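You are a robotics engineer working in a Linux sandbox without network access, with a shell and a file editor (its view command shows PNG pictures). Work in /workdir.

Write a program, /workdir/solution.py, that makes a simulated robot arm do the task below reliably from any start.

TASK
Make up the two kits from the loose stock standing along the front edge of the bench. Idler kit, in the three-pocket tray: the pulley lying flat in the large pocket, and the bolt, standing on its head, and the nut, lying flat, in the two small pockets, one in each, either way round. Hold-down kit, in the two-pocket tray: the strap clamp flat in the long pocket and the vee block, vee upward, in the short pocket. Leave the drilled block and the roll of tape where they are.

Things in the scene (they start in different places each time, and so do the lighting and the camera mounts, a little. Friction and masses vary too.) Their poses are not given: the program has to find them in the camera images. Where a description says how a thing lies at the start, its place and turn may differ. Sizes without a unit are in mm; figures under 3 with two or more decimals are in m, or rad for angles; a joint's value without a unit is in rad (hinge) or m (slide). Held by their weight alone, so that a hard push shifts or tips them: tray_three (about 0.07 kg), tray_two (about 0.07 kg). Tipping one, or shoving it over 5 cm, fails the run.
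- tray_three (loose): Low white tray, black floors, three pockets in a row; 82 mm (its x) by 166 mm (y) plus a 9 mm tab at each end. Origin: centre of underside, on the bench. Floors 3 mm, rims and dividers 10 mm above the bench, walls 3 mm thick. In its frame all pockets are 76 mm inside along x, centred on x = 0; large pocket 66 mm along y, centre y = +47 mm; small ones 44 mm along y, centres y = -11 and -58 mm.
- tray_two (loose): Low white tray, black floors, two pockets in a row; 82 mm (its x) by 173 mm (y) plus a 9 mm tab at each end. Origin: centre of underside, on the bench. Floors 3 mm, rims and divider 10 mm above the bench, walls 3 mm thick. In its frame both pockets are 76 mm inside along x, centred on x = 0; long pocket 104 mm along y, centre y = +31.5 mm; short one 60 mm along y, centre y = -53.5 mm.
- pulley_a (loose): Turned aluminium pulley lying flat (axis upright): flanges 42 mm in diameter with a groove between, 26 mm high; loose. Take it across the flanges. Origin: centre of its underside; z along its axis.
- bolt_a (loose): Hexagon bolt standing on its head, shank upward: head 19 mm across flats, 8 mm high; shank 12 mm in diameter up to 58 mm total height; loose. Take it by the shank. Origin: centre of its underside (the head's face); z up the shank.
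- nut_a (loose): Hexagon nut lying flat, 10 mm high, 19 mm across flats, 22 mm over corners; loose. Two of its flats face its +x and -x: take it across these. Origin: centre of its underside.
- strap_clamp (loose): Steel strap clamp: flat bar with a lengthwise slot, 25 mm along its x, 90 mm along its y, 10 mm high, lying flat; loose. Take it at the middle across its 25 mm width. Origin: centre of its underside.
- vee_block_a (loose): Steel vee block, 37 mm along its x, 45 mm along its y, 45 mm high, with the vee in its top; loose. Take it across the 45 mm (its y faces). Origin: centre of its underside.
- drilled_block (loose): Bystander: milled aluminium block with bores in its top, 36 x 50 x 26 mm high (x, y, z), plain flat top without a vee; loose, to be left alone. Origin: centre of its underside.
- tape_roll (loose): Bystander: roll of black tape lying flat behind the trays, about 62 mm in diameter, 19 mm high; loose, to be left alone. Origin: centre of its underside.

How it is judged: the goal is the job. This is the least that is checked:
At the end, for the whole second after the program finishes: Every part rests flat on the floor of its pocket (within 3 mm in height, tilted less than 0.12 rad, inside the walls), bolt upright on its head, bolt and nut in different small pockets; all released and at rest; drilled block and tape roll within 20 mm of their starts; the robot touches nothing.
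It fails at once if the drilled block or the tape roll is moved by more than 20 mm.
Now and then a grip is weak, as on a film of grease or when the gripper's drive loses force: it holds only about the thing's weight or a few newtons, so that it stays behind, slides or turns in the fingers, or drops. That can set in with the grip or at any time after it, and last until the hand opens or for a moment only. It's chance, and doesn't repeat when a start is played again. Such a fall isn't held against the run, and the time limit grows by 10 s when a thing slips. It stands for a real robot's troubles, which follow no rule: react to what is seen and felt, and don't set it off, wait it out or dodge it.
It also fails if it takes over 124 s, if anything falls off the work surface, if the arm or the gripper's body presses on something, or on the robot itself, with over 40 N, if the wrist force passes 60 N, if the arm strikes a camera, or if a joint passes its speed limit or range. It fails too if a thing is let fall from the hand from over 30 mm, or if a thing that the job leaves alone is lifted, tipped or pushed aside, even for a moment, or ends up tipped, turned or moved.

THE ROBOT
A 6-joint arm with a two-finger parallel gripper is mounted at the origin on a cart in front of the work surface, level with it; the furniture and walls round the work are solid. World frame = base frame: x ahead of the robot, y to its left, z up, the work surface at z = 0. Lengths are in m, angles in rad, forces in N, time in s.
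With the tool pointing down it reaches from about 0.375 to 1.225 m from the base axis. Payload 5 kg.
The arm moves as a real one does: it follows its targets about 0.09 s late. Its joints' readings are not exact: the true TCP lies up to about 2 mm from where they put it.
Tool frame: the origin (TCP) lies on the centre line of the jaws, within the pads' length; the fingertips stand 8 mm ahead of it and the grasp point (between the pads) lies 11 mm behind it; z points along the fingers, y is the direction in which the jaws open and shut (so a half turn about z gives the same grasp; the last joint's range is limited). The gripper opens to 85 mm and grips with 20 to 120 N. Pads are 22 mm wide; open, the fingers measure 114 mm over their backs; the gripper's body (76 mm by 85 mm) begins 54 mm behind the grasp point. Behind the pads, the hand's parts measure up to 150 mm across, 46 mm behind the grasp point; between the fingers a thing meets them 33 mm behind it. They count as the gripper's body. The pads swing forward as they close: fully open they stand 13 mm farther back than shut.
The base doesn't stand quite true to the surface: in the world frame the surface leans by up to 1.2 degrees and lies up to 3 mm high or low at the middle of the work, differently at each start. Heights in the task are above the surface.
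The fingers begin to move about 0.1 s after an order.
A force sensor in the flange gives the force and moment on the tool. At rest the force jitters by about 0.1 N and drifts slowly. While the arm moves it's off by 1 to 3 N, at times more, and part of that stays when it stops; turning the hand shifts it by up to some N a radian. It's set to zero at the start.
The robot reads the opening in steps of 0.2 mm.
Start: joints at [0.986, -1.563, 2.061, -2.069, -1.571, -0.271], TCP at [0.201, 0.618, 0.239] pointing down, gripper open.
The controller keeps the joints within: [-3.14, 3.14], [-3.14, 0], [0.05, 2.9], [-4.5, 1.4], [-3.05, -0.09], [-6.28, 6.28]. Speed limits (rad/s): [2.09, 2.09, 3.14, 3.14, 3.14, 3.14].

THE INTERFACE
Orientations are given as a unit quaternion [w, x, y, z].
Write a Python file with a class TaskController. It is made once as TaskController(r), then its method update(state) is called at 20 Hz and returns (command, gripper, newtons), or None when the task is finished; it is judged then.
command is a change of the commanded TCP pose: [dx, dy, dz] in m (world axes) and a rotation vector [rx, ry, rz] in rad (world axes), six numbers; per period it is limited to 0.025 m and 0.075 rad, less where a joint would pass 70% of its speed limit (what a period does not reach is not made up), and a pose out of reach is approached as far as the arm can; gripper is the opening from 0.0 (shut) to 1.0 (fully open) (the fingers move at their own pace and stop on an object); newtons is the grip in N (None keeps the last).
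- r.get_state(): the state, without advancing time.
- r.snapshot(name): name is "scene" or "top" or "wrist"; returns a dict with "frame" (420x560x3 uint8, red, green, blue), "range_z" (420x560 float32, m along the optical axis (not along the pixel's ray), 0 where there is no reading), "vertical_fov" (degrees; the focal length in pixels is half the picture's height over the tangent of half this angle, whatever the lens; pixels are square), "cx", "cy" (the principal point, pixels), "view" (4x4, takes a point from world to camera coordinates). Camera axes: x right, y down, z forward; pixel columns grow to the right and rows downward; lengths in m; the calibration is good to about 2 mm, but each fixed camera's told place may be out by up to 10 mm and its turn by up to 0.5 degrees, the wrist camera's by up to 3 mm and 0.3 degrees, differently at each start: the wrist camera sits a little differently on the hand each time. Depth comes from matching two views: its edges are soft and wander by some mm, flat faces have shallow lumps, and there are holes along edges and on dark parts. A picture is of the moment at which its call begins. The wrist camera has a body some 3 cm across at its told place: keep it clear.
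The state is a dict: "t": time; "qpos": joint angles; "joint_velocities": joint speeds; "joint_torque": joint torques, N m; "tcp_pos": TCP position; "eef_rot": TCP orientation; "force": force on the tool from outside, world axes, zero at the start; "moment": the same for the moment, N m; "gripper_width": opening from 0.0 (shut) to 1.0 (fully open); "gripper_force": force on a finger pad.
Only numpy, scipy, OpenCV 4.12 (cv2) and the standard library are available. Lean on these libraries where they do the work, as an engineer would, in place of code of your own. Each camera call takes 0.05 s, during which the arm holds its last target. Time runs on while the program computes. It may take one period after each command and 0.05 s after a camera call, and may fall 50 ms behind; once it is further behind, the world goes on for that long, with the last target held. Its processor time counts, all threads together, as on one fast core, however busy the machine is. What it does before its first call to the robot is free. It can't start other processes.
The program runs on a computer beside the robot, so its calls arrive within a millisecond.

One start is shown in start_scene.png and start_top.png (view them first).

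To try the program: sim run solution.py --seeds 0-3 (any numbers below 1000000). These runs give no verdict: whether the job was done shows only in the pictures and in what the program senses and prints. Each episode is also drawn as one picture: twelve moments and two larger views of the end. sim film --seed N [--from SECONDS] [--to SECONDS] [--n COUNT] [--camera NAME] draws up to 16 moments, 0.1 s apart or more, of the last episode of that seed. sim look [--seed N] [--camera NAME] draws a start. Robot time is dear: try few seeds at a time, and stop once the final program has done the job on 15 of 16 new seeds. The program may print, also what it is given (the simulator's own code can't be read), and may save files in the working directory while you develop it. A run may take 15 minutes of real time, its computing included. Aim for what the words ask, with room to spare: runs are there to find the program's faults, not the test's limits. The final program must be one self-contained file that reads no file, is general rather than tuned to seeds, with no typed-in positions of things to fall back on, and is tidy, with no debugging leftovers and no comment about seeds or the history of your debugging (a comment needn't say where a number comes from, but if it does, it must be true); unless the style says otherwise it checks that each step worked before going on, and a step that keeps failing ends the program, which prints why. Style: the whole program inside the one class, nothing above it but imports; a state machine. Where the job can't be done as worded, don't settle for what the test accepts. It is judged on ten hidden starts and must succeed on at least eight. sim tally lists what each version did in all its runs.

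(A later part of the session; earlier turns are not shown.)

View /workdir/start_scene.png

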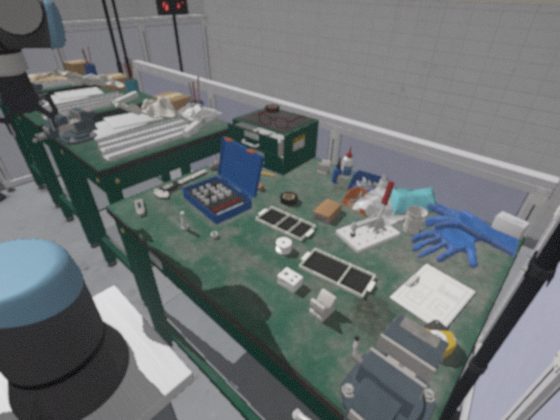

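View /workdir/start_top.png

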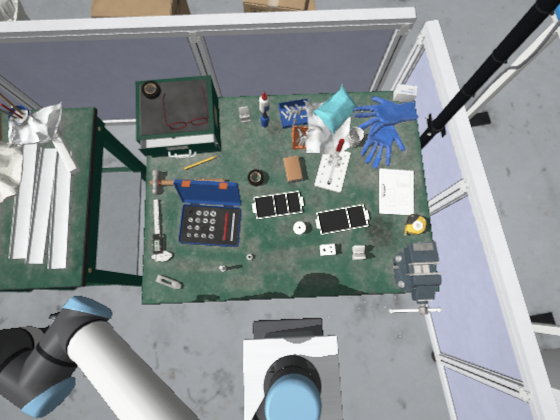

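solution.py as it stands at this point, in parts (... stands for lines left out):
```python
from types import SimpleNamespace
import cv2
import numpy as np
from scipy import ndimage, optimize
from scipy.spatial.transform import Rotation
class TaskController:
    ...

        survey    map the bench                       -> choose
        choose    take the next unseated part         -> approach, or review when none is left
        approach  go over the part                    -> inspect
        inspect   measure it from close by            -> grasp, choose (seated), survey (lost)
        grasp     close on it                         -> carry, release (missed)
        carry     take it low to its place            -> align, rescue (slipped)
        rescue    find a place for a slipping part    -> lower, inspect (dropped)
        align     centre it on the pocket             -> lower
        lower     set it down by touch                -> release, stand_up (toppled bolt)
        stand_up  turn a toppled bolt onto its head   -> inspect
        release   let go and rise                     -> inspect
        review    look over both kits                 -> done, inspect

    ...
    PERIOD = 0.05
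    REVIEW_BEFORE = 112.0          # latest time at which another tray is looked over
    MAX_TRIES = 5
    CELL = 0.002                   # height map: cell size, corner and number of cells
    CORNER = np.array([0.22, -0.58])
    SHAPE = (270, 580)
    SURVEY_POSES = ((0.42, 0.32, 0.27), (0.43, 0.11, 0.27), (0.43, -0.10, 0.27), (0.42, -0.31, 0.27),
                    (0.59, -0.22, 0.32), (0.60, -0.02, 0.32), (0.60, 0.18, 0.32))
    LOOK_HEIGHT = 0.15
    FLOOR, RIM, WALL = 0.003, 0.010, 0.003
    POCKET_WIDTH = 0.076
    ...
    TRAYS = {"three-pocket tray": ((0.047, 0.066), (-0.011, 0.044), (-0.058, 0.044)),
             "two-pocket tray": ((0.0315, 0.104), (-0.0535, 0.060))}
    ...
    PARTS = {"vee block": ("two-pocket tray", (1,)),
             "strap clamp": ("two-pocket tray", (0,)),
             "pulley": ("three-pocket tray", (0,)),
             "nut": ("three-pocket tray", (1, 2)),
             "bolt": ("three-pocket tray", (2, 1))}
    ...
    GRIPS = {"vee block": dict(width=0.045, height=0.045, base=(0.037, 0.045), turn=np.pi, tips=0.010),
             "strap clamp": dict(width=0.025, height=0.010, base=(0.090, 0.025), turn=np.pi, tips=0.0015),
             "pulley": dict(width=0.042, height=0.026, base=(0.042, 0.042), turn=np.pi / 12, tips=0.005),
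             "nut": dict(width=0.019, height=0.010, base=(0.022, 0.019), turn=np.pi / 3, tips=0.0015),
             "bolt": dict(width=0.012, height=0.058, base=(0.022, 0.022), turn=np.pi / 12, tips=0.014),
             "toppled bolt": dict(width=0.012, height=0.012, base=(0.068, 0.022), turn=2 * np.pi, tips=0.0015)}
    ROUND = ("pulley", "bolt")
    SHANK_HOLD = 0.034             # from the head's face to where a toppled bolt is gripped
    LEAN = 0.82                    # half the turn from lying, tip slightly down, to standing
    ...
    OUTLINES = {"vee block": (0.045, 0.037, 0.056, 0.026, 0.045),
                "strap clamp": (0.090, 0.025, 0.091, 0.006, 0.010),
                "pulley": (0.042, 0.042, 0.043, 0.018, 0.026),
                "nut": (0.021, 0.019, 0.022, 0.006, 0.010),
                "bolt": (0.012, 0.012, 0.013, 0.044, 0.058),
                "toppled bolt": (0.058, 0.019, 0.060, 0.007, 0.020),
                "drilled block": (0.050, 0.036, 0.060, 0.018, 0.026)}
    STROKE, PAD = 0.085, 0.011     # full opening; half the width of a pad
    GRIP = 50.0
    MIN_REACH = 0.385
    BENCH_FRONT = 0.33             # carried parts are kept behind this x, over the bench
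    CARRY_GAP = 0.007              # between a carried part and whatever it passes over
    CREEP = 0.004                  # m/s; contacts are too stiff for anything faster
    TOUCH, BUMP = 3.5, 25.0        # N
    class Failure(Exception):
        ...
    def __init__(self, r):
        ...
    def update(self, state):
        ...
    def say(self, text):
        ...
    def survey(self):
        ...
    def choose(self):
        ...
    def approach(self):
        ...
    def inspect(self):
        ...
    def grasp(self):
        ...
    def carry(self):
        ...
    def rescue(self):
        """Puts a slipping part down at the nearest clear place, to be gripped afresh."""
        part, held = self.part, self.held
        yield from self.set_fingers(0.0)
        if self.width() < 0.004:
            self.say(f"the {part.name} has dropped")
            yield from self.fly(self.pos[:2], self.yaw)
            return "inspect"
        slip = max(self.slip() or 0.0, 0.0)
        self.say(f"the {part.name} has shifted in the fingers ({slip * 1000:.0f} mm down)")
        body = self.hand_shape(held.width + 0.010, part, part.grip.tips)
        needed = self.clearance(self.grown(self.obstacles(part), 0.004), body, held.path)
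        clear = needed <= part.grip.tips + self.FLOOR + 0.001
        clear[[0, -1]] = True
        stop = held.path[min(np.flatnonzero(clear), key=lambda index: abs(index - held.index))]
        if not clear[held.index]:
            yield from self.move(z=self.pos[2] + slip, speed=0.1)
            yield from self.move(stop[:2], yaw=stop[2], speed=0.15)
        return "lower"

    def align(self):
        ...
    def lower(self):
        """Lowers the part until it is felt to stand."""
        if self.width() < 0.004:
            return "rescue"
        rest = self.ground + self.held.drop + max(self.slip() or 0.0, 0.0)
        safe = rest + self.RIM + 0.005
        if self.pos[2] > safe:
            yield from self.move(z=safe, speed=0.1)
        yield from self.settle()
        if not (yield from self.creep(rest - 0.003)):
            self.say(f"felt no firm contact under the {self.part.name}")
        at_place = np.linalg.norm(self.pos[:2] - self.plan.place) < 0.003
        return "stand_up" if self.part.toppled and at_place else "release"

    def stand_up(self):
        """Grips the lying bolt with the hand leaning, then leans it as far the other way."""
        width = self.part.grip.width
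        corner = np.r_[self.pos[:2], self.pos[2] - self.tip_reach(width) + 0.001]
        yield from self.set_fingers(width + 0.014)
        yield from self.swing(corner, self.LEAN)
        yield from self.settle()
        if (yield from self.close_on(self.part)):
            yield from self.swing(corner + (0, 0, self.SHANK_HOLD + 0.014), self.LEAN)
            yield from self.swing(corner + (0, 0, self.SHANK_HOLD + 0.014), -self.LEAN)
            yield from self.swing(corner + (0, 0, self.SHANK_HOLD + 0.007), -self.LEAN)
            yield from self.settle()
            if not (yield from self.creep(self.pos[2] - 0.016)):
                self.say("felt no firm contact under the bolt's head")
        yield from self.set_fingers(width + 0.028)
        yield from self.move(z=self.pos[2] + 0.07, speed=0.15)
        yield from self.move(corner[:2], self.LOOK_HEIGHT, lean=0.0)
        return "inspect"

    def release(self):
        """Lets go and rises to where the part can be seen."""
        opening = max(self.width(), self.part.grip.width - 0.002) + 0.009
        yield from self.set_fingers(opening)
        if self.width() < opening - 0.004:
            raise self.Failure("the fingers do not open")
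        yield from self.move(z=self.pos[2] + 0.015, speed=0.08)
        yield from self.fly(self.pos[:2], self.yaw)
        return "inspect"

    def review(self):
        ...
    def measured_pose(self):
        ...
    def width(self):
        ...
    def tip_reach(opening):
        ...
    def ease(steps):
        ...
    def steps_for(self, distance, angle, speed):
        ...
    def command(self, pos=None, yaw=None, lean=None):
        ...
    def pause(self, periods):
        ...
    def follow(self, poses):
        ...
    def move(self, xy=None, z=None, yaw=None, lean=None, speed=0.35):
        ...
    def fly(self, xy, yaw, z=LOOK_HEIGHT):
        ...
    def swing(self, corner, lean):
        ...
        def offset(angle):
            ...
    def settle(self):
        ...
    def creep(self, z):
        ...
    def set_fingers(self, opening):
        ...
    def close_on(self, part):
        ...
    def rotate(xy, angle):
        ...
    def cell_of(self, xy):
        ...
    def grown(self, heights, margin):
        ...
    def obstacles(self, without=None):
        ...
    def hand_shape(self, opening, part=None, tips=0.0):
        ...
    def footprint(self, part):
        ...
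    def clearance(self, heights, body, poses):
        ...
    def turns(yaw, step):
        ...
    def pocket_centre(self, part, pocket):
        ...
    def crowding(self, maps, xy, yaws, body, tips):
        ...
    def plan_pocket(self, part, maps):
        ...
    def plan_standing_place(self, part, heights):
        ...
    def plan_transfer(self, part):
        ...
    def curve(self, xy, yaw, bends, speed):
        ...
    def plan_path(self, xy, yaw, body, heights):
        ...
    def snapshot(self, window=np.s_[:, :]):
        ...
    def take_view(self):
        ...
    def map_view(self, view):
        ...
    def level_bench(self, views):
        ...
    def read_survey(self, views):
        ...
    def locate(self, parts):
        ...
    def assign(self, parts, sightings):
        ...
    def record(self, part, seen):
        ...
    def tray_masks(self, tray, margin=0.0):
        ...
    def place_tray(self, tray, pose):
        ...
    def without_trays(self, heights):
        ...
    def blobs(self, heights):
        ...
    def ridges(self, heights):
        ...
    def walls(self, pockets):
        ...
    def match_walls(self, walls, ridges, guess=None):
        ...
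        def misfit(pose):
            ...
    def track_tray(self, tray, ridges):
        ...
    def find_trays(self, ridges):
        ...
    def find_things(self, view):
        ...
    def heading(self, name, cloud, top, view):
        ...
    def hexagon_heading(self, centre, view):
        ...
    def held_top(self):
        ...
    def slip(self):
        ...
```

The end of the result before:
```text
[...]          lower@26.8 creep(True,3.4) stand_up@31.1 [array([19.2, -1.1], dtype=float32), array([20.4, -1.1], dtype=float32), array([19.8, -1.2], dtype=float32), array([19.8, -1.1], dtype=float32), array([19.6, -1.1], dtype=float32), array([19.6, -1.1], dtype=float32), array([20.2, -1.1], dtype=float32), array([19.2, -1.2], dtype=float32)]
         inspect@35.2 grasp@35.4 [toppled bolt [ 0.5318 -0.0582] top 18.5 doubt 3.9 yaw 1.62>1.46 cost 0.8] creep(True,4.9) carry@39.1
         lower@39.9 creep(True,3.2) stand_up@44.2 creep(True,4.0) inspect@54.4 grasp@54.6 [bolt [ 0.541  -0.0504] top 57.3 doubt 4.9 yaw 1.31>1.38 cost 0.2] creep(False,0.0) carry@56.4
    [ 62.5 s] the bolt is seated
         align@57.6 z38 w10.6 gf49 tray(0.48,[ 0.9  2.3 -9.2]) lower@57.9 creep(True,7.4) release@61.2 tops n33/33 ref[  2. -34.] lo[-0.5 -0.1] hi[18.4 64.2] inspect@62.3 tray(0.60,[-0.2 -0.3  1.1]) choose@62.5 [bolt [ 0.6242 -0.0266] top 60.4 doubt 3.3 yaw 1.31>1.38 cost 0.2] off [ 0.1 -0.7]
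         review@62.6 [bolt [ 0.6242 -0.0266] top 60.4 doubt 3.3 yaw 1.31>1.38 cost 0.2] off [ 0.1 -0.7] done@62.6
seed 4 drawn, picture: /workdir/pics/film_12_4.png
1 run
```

```bash
cd /workdir; sim film --seed 4 --from 22.5 --to 33.5 --n 12 --camera wrist; sim film --seed 4 --from 43.5 --to 54.5 --n 12 --camera scene
```

```text
picture: /workdir/pics/part_0_4.png
picture: /workdir/pics/part_1_4.png
```

View /workdir/pics/part_0_4.png

View /workdir/pics/part_1_4.png

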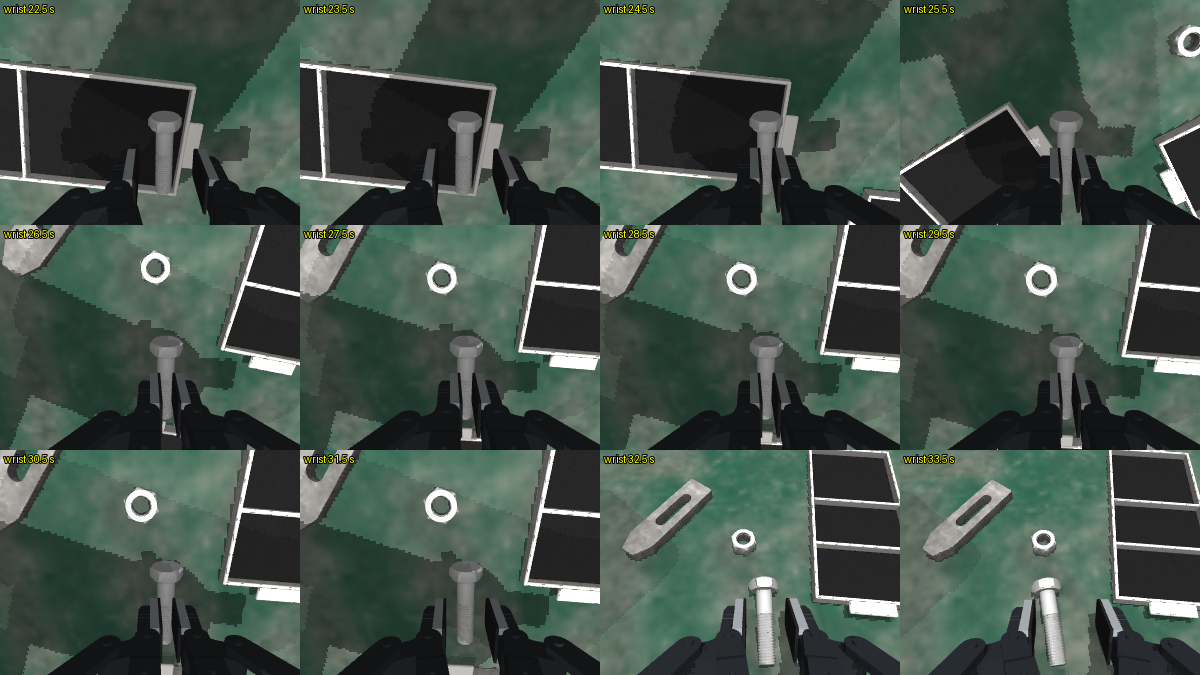

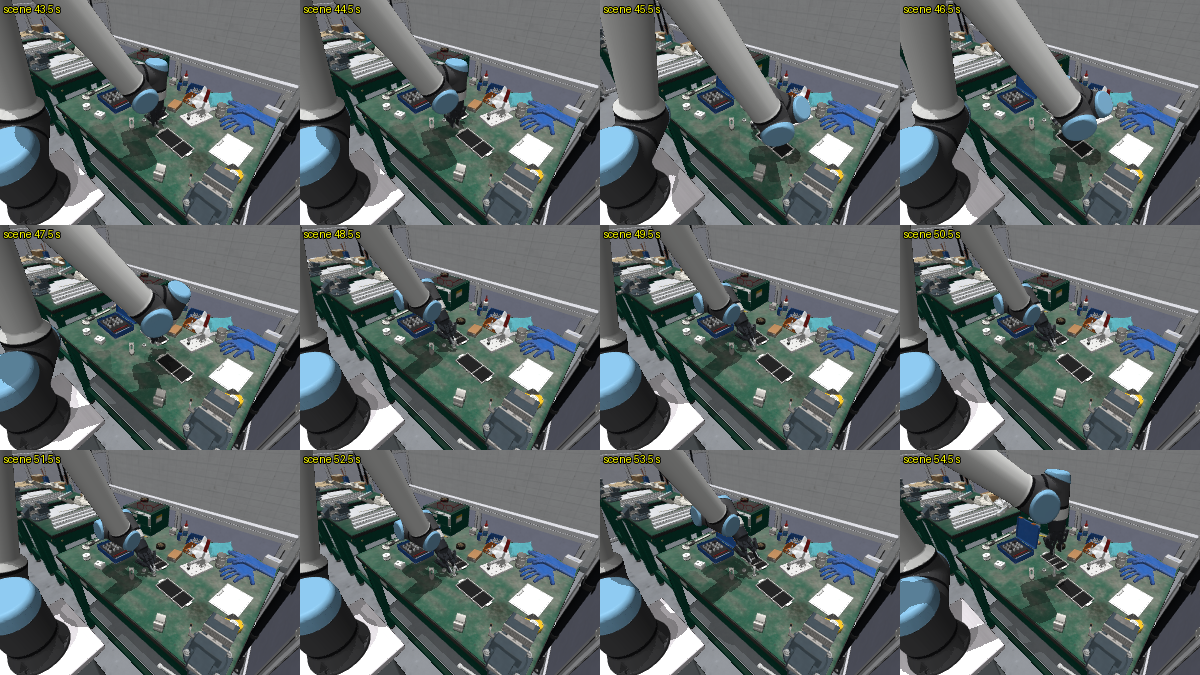

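```bash
cd /workdir; python3 - <<'E'
s=open('/workdir/solution.py').read()
def rep(a,b):
    global s
    assert s.count(a)==1,(s.count(a),a)
    s=s.replace(a,b)
rep('''        corner = np.r_[self.pos[:2], self.pos[2] - self.tip_reach(width) + 0.001]
        yield from self.set_fingers(width + 0.014)
        yield from self.swing(corner, self.LEAN)
        yield from self.settle()
''','''        corner = np.r_[self.pos[:2], self.pos[2] - self.tip_reach(width) + 0.003]
        yield from self.set_fingers(width + 0.014)
        yield from self.swing(corner, self.LEAN)
        yield from self.settle()
        start = self.pos[2]
        yield from self.creep(start - (corner[2] - self.ground) - 0.005)
        corner[2] += self.pos[2] - start + 0.001
        yield from self.swing(corner, self.LEAN)
''')
rep('''        if self.width() < 0.004:
            self.say(f"the {part.name} has dropped")
            yield from self.fly(self.pos[:2], self.yaw)
            return "inspect"
        slip = max(self.slip() or 0.0, 0.0)
''','''        slip = max(self.slip() or 0.0, 0.0)
        if self.width() < 0.004 or slip > part.grip.height + 0.003:
            self.say(f"the {part.name} has dropped")
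            return "release"
''')
rep("-> lower, inspect (dropped)","-> lower, release (dropped)")
rep('''        opening = max(self.width(), self.part.grip.width - 0.002) + 0.009
''','''        opening = self.width() + 0.009
''')
rep('''        if self.width() < 0.004:
            return "rescue"
        rest = self.ground + self.held.drop + max(self.slip() or 0.0, 0.0)
''','''        slip = max(self.slip() or 0.0, 0.0)
        if self.dropped(slip):
            return "release"
        rest = self.ground + self.held.drop + slip
''')
rep('''        if self.width() < 0.004 or slip > part.grip.height + 0.003:
            self.say(f"the {part.name} has dropped")
''','''        if self.dropped(slip):
''')
s+='''
    def dropped(self, slip):
        """Whether the part has left the fingers, by their width or by how far it has slid."""
        gone = self.width() < 0.004 or slip > self.part.grip.height + 0.003
        if gone:
            self.say(f"the {self.part.name} has dropped")
        return gone
'''
open('/workdir/solution.py','w').write(s)
E
. ./inj.sh; inj "{'vee block':(.6,.0005,6),'strap clamp':(.62,.003,4),'nut':(.7,.003,4),'bolt':(.3,.0003,6)}" "()"; sim run dev.py --seeds 2 | cut -c1-420
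inj "{'pulley':(.72,.002,5),'bolt':(.75,.0003,6)}" "('pulley','bolt','nut')"; sim run dev.py --seeds 5| cut -c1-420
```

```text
seed 2: ran (68.37 s, 0.32 s of it while the program computed)
  peaks (forces smoothed over 0.04 s; joint_speed as a share of its limit): {'wrist_N': 28.65, 'joint_speed': 0.44}
  printed:
         survey@0.0 0.54 0.56 0.43 0.45 0.46 0.51 0.41 0.43 0.57 0.49 choose@8.5
         approach@8.9 inspect@11.0 grasp@11.1 [vee block [ 0.3538 -0.2528] top 45.5 doubt 3.0 yaw -0.41>-1.78 cost 0.6] creep(False,0.0) carry@12.9
        INJECT vee block 14.7 [ 0.454 -0.274  0.032]
    [ 15.4 s] the vee block has shifted in the fingers (7 mm down)
         rescue@15.0 [array([  3.1, -29.4], dtype=float32), array([  3.1, -29.4], dtype=float32), array([  3. , -29.5], dtype=float32), array([  3.2, -29.5], dtype=float32), array([  3.3, -29.5], dtype=float32), array([  3.2, -29.5], dtype=float32), array([  2.2, -23.1], dtype=float32), array([  2.3, -22.6], dtype=float32)]
    [ 20.3 s] the vee block is seated
         lower@15.8 creep(True,7.6) release@19.0 tops n12/12 ref[  3.3 -29.5] lo[-1.1  0. ] hi[0.  6.9] inspect@20.1 tray(0.58,[ 2.   1.6 -2.3]) choose@20.3 [vee block [ 0.4827 -0.2797] top 48.4 doubt 2.0 yaw -0.41>-1.78 cost 0.6] off [-1.9 10.1]
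         approach@20.4 inspect@21.2 grasp@21.4 [strap clamp [ 0.4208 -0.083 ] top 10.8 doubt 1.4 yaw -0.99>-1.78 cost 0.7] creep(True,5.5) carry@25.0
        INJECT strap clamp 26.2 [ 0.49  -0.17   0.026]
    [ 26.9 s] the strap clamp has dropped
         rescue@26.4 [array([14.9, -1.5], dtype=float32), array([15. , -1.4], dtype=float32), array([15.2, -1.4], dtype=float32), array([15.3, -1.4], dtype=float32), array([15. , -1.4], dtype=float32), array([15.2, -1.4], dtype=float32), array([ 9.7, -9.9], dtype=float32)]
         release@26.9 tops n7/7 ref[14.9 -1.5] lo[-5.2 -8.4] hi[0.4 0.1] inspect@28.1 tray(0.55,[-1.7  0.3 -2.9]) grasp@28.3 [strap clamp [ 0.4928 -0.1753] top 21.1 doubt 5.8 yaw -1.71>-1.78 cost 20.6] creep(True,1.9) carry@33.5
    [ 39.6 s] the strap clamp is seated
         align@34.2 z26 w23.9 gf49 tray(0.37,[  5.5  -3.1 -47.9]) lower@34.6 creep(True,5.6) release@38.3 tops n4/4 ref[ -4.1 -12. ] lo[-2.3 -0.1] hi[0. 0.] inspect@39.4 tray(0.61,[-0.2  1.5 -1.2]) choose@39.6 [strap clamp [ 0.5113 -0.1991] top 13.7 doubt 1.7 yaw -1.71>-1.78 cost 20.6] off [-1.6  4.3]
         approach@39.7 inspect@41.5 grasp@41.7 [pulley [0.3895 0.2573] top 26.8 doubt 3.9 yaw -1.83>-1.75 cost 2.5] creep(False,-0.0) carry@43.5
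    [ 51.8 s] the pulley is seated
         align@46.7 z32 w39.9 gf50 tray(0.46,[  0.1   3.  -15.2]) lower@47.0 creep(True,6.8) release@50.5 tops n16/16 ref[  1.9 -15. ] lo[-0.2  0. ] hi[0.  0.1] inspect@51.6 tray(0.66,[-0.8  0.8  0.4]) choose@51.8 [pulley [0.6149 0.0824] top 29.5 doubt 4.5 yaw -1.83>-1.75 cost 2.5] off [-0.3  1.2]
         approach@51.9 inspect@52.4 grasp@52.6 [nut [0.4875 0.0953] top 10.5 doubt 3.0 yaw -1.49>-1.77 cost 1.1] creep(True,5.5) carry@56.1
        INJECT nut 57.4 [0.588 0.035 0.026]
    [ 58.0 s] the nut has dropped
         rescue@57.6 [array([ 4.3, -1.1], dtype=float32), array([ 3.4, -1. ], dtype=float32), array([ 3.7, -1. ], dtype=float32), array([ 2.3, -1.1], dtype=float32), array([ 3.3, -1.1], dtype=float32), array([ 3.1, -1. ], dtype=float32), array([ 9.8, -8.8], dtype=float32)]
    [ 59.4 s] the nut is seated
         release@58.0 tops n7/7 ref[ 4.3 -1.1] lo[-2.  -7.7] hi[5.5 0.1] inspect@59.2 tray(0.70,[ 1.  -0.2 -3.3]) choose@59.4 [nut [0.5956 0.0328] top 13.3 doubt 3.7 yaw -1.49>-1.77 cost 1.1] off [ 5.2 11.5]
         approach@59.5 inspect@59.8 tray(0.58,[ 0.9 -1.5  6.2]) grasp@60.0 [bolt [ 0.5197 -0.0051] top 58.4 doubt 3.2 yaw -1.83>-1.76 cost 0.2] creep(False,0.0) carry@61.8
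        INJECT bolt 62.4 [ 0.547 -0.011  0.039]
    [ 63.2 s] the bolt has shifted in the fingers (14 mm down)
         rescue@62.8 [array([  2.9, -35.7], dtype=float32), array([  2.9, -35.8], dtype=float32), array([  2.7, -35.8], dtype=float32), array([  2.8, -32.4], dtype=float32), array([  2.3, -22. ], dtype=float32), array([  2.6, -21.8], dtype=float32)]
    [ 64.8 s] the bolt is seated
         lower@63.2 creep(True,6.2) release@63.6 tops n7/7 ref[  2.9 -35.7] lo[-0.6 -0.1] hi[ 0.  13.9] inspect@64.6 tray(0.55,[  7.7   0.7 121.7]) choose@64.8 [bolt [ 0.5942 -0.0218] top 61.4 doubt 4.6 yaw -1.83>-1.76 cost 0.2] off [-0.8 18.3]
    [ 67.0 s] both kits are made up
         review@64.9 [bolt [ 0.5942 -0.0218] top 61.4 doubt 4.6 yaw -1.83>-1.76 cost 0.2] off [-0.8 18.3] tray(0.71,[-1.7  0.9  7.5]) tray(0.67,[-0.1  0.3 -1.4]) done@67.0
seed 2 drawn, picture: /workdir/pics/film_13_2.png
1 run
seed 5: ran (36.31 s, 0.36 s of it while the program computed)
  peaks (forces smoothed over 0.04 s; joint_speed as a share of its limit): {'wrist_N': 11.86, 'joint_speed': 0.51}
  printed:
         survey@0.0 0.55 0.57 0.44 0.46 0.46 0.54 0.39 0.42 0.57 0.50 choose@8.4
         approach@8.9 inspect@9.7 tray(0.43,[-0.  -1.5 -4.7]) grasp@10.3 [pulley [0.5106 0.0539] top 26.3 doubt 5.0 yaw 0.00>0.96 cost 1.7] creep(False,-0.0) carry@12.1
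        INJECT pulley 13.7 [ 0.458 -0.069  0.028]
    [ 14.3 s] the pulley has shifted in the fingers (8 mm down)
         rescue@13.9 [array([  2.1, -14.6], dtype=float32), array([  2.3, -14.5], dtype=float32), array([  2.1, -14.6], dtype=float32), array([  2.1, -14.6], dtype=float32), array([  2.1, -14.6], dtype=float32), array([  2.1, -14.6], dtype=float32), array([  1.8, -14.6], dtype=float32), array([ 5.2, -6.4], dtype=float32)]
    [ 18.0 s] the pulley is seated
         lower@14.6 creep(True,12.2) release@16.7 tops n10/10 ref[  2.  -14.6] lo[-0.2  0. ] hi[3.6 8.2] inspect@17.8 tray(0.69,[  0.2   2.  -22.8]) choose@18.0 [pulley [ 0.4538 -0.0811] top 29.6 doubt 4.8 yaw 0.00>0.96 cost 1.7] off [ 3.1 -1.8]
         approach@18.1 inspect@18.5 grasp@18.7 [nut [0.4385 0.0152] top 10.3 doubt 3.5 yaw 0.88>1.46 cost 1.2] creep(True,6.3) carry@22.0
    [ 29.3 s] the nut is seated
         align@24.2 z26 w16.6 gf49 tray(0.47,[-0.   1.4 -1.7]) lower@24.5 creep(True,6.8) release@28.0 tops n11/11 ref[ 3.1 -0.1] lo[-3.8  0. ] hi[0.7 0.2] inspect@29.1 tray(0.72,[ 0.1 -0.5  3.5]) choose@29.3 [nut [ 0.4459 -0.14  ] top 13.3 doubt 3.9 yaw 0.88>1.46 cost 1.2] off [ 0.7 -0.6]
         approach@29.4 inspect@29.8 tray(0.64,[ 1.6  0.8 -2.5]) grasp@30.0 [bolt [ 0.522  -0.2034] top 58.2 doubt 3.5 yaw 1.31>1.20 cost 0.2] creep(False,0.0) carry@31.8
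        INJECT bolt 32.8 [ 0.444 -0.187  0.039]
    [ 34.9 s] the bolt is seated
         align@32.9 z39 w12.3 gf0 tray(0.52,[ 0.3 -1.4 -1.3]) lower@33.3 creep(True,6.5) release@33.6 tops n6/6 ref[  1.7 -35.4] lo[0. 0.] hi[ 1.2 14. ] inspect@34.7 tray(0.64,[-0.  -1.3 -0.3]) choose@34.9 [bolt [ 0.4439 -0.1873] top 61.2 doubt 4.6 yaw 1.31>1.20 cost 0.2] off [ 2.1 -1.9]
         review@35.0 [bolt [ 0.4439 -0.1873] top 61.2 doubt 4.6 yaw 1.31>1.20 cost 0.2] off [ 2.1 -1.9] done@35.0
seed 5 drawn, picture: /workdir/pics/film_14_5.png
1 run
```

View /workdir/pics/film_13_2.png

```bash
cd /workdir; sim film --seed 2 --from 62.2 --to 64.4 --n 12 --camera wrist
```

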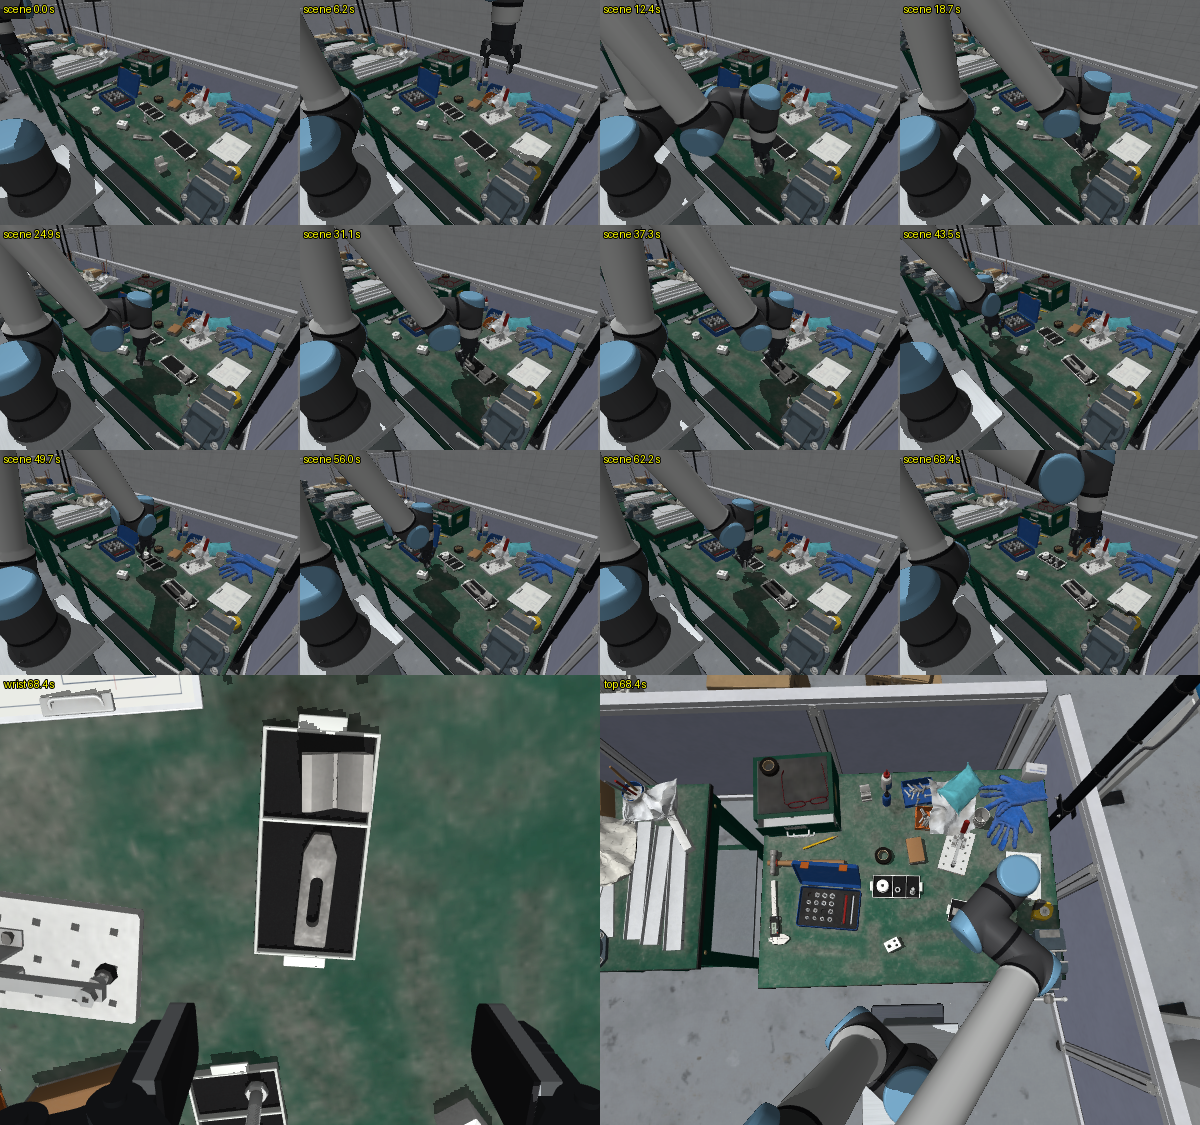

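```text
picture: /workdir/pics/part_2_2.png
```

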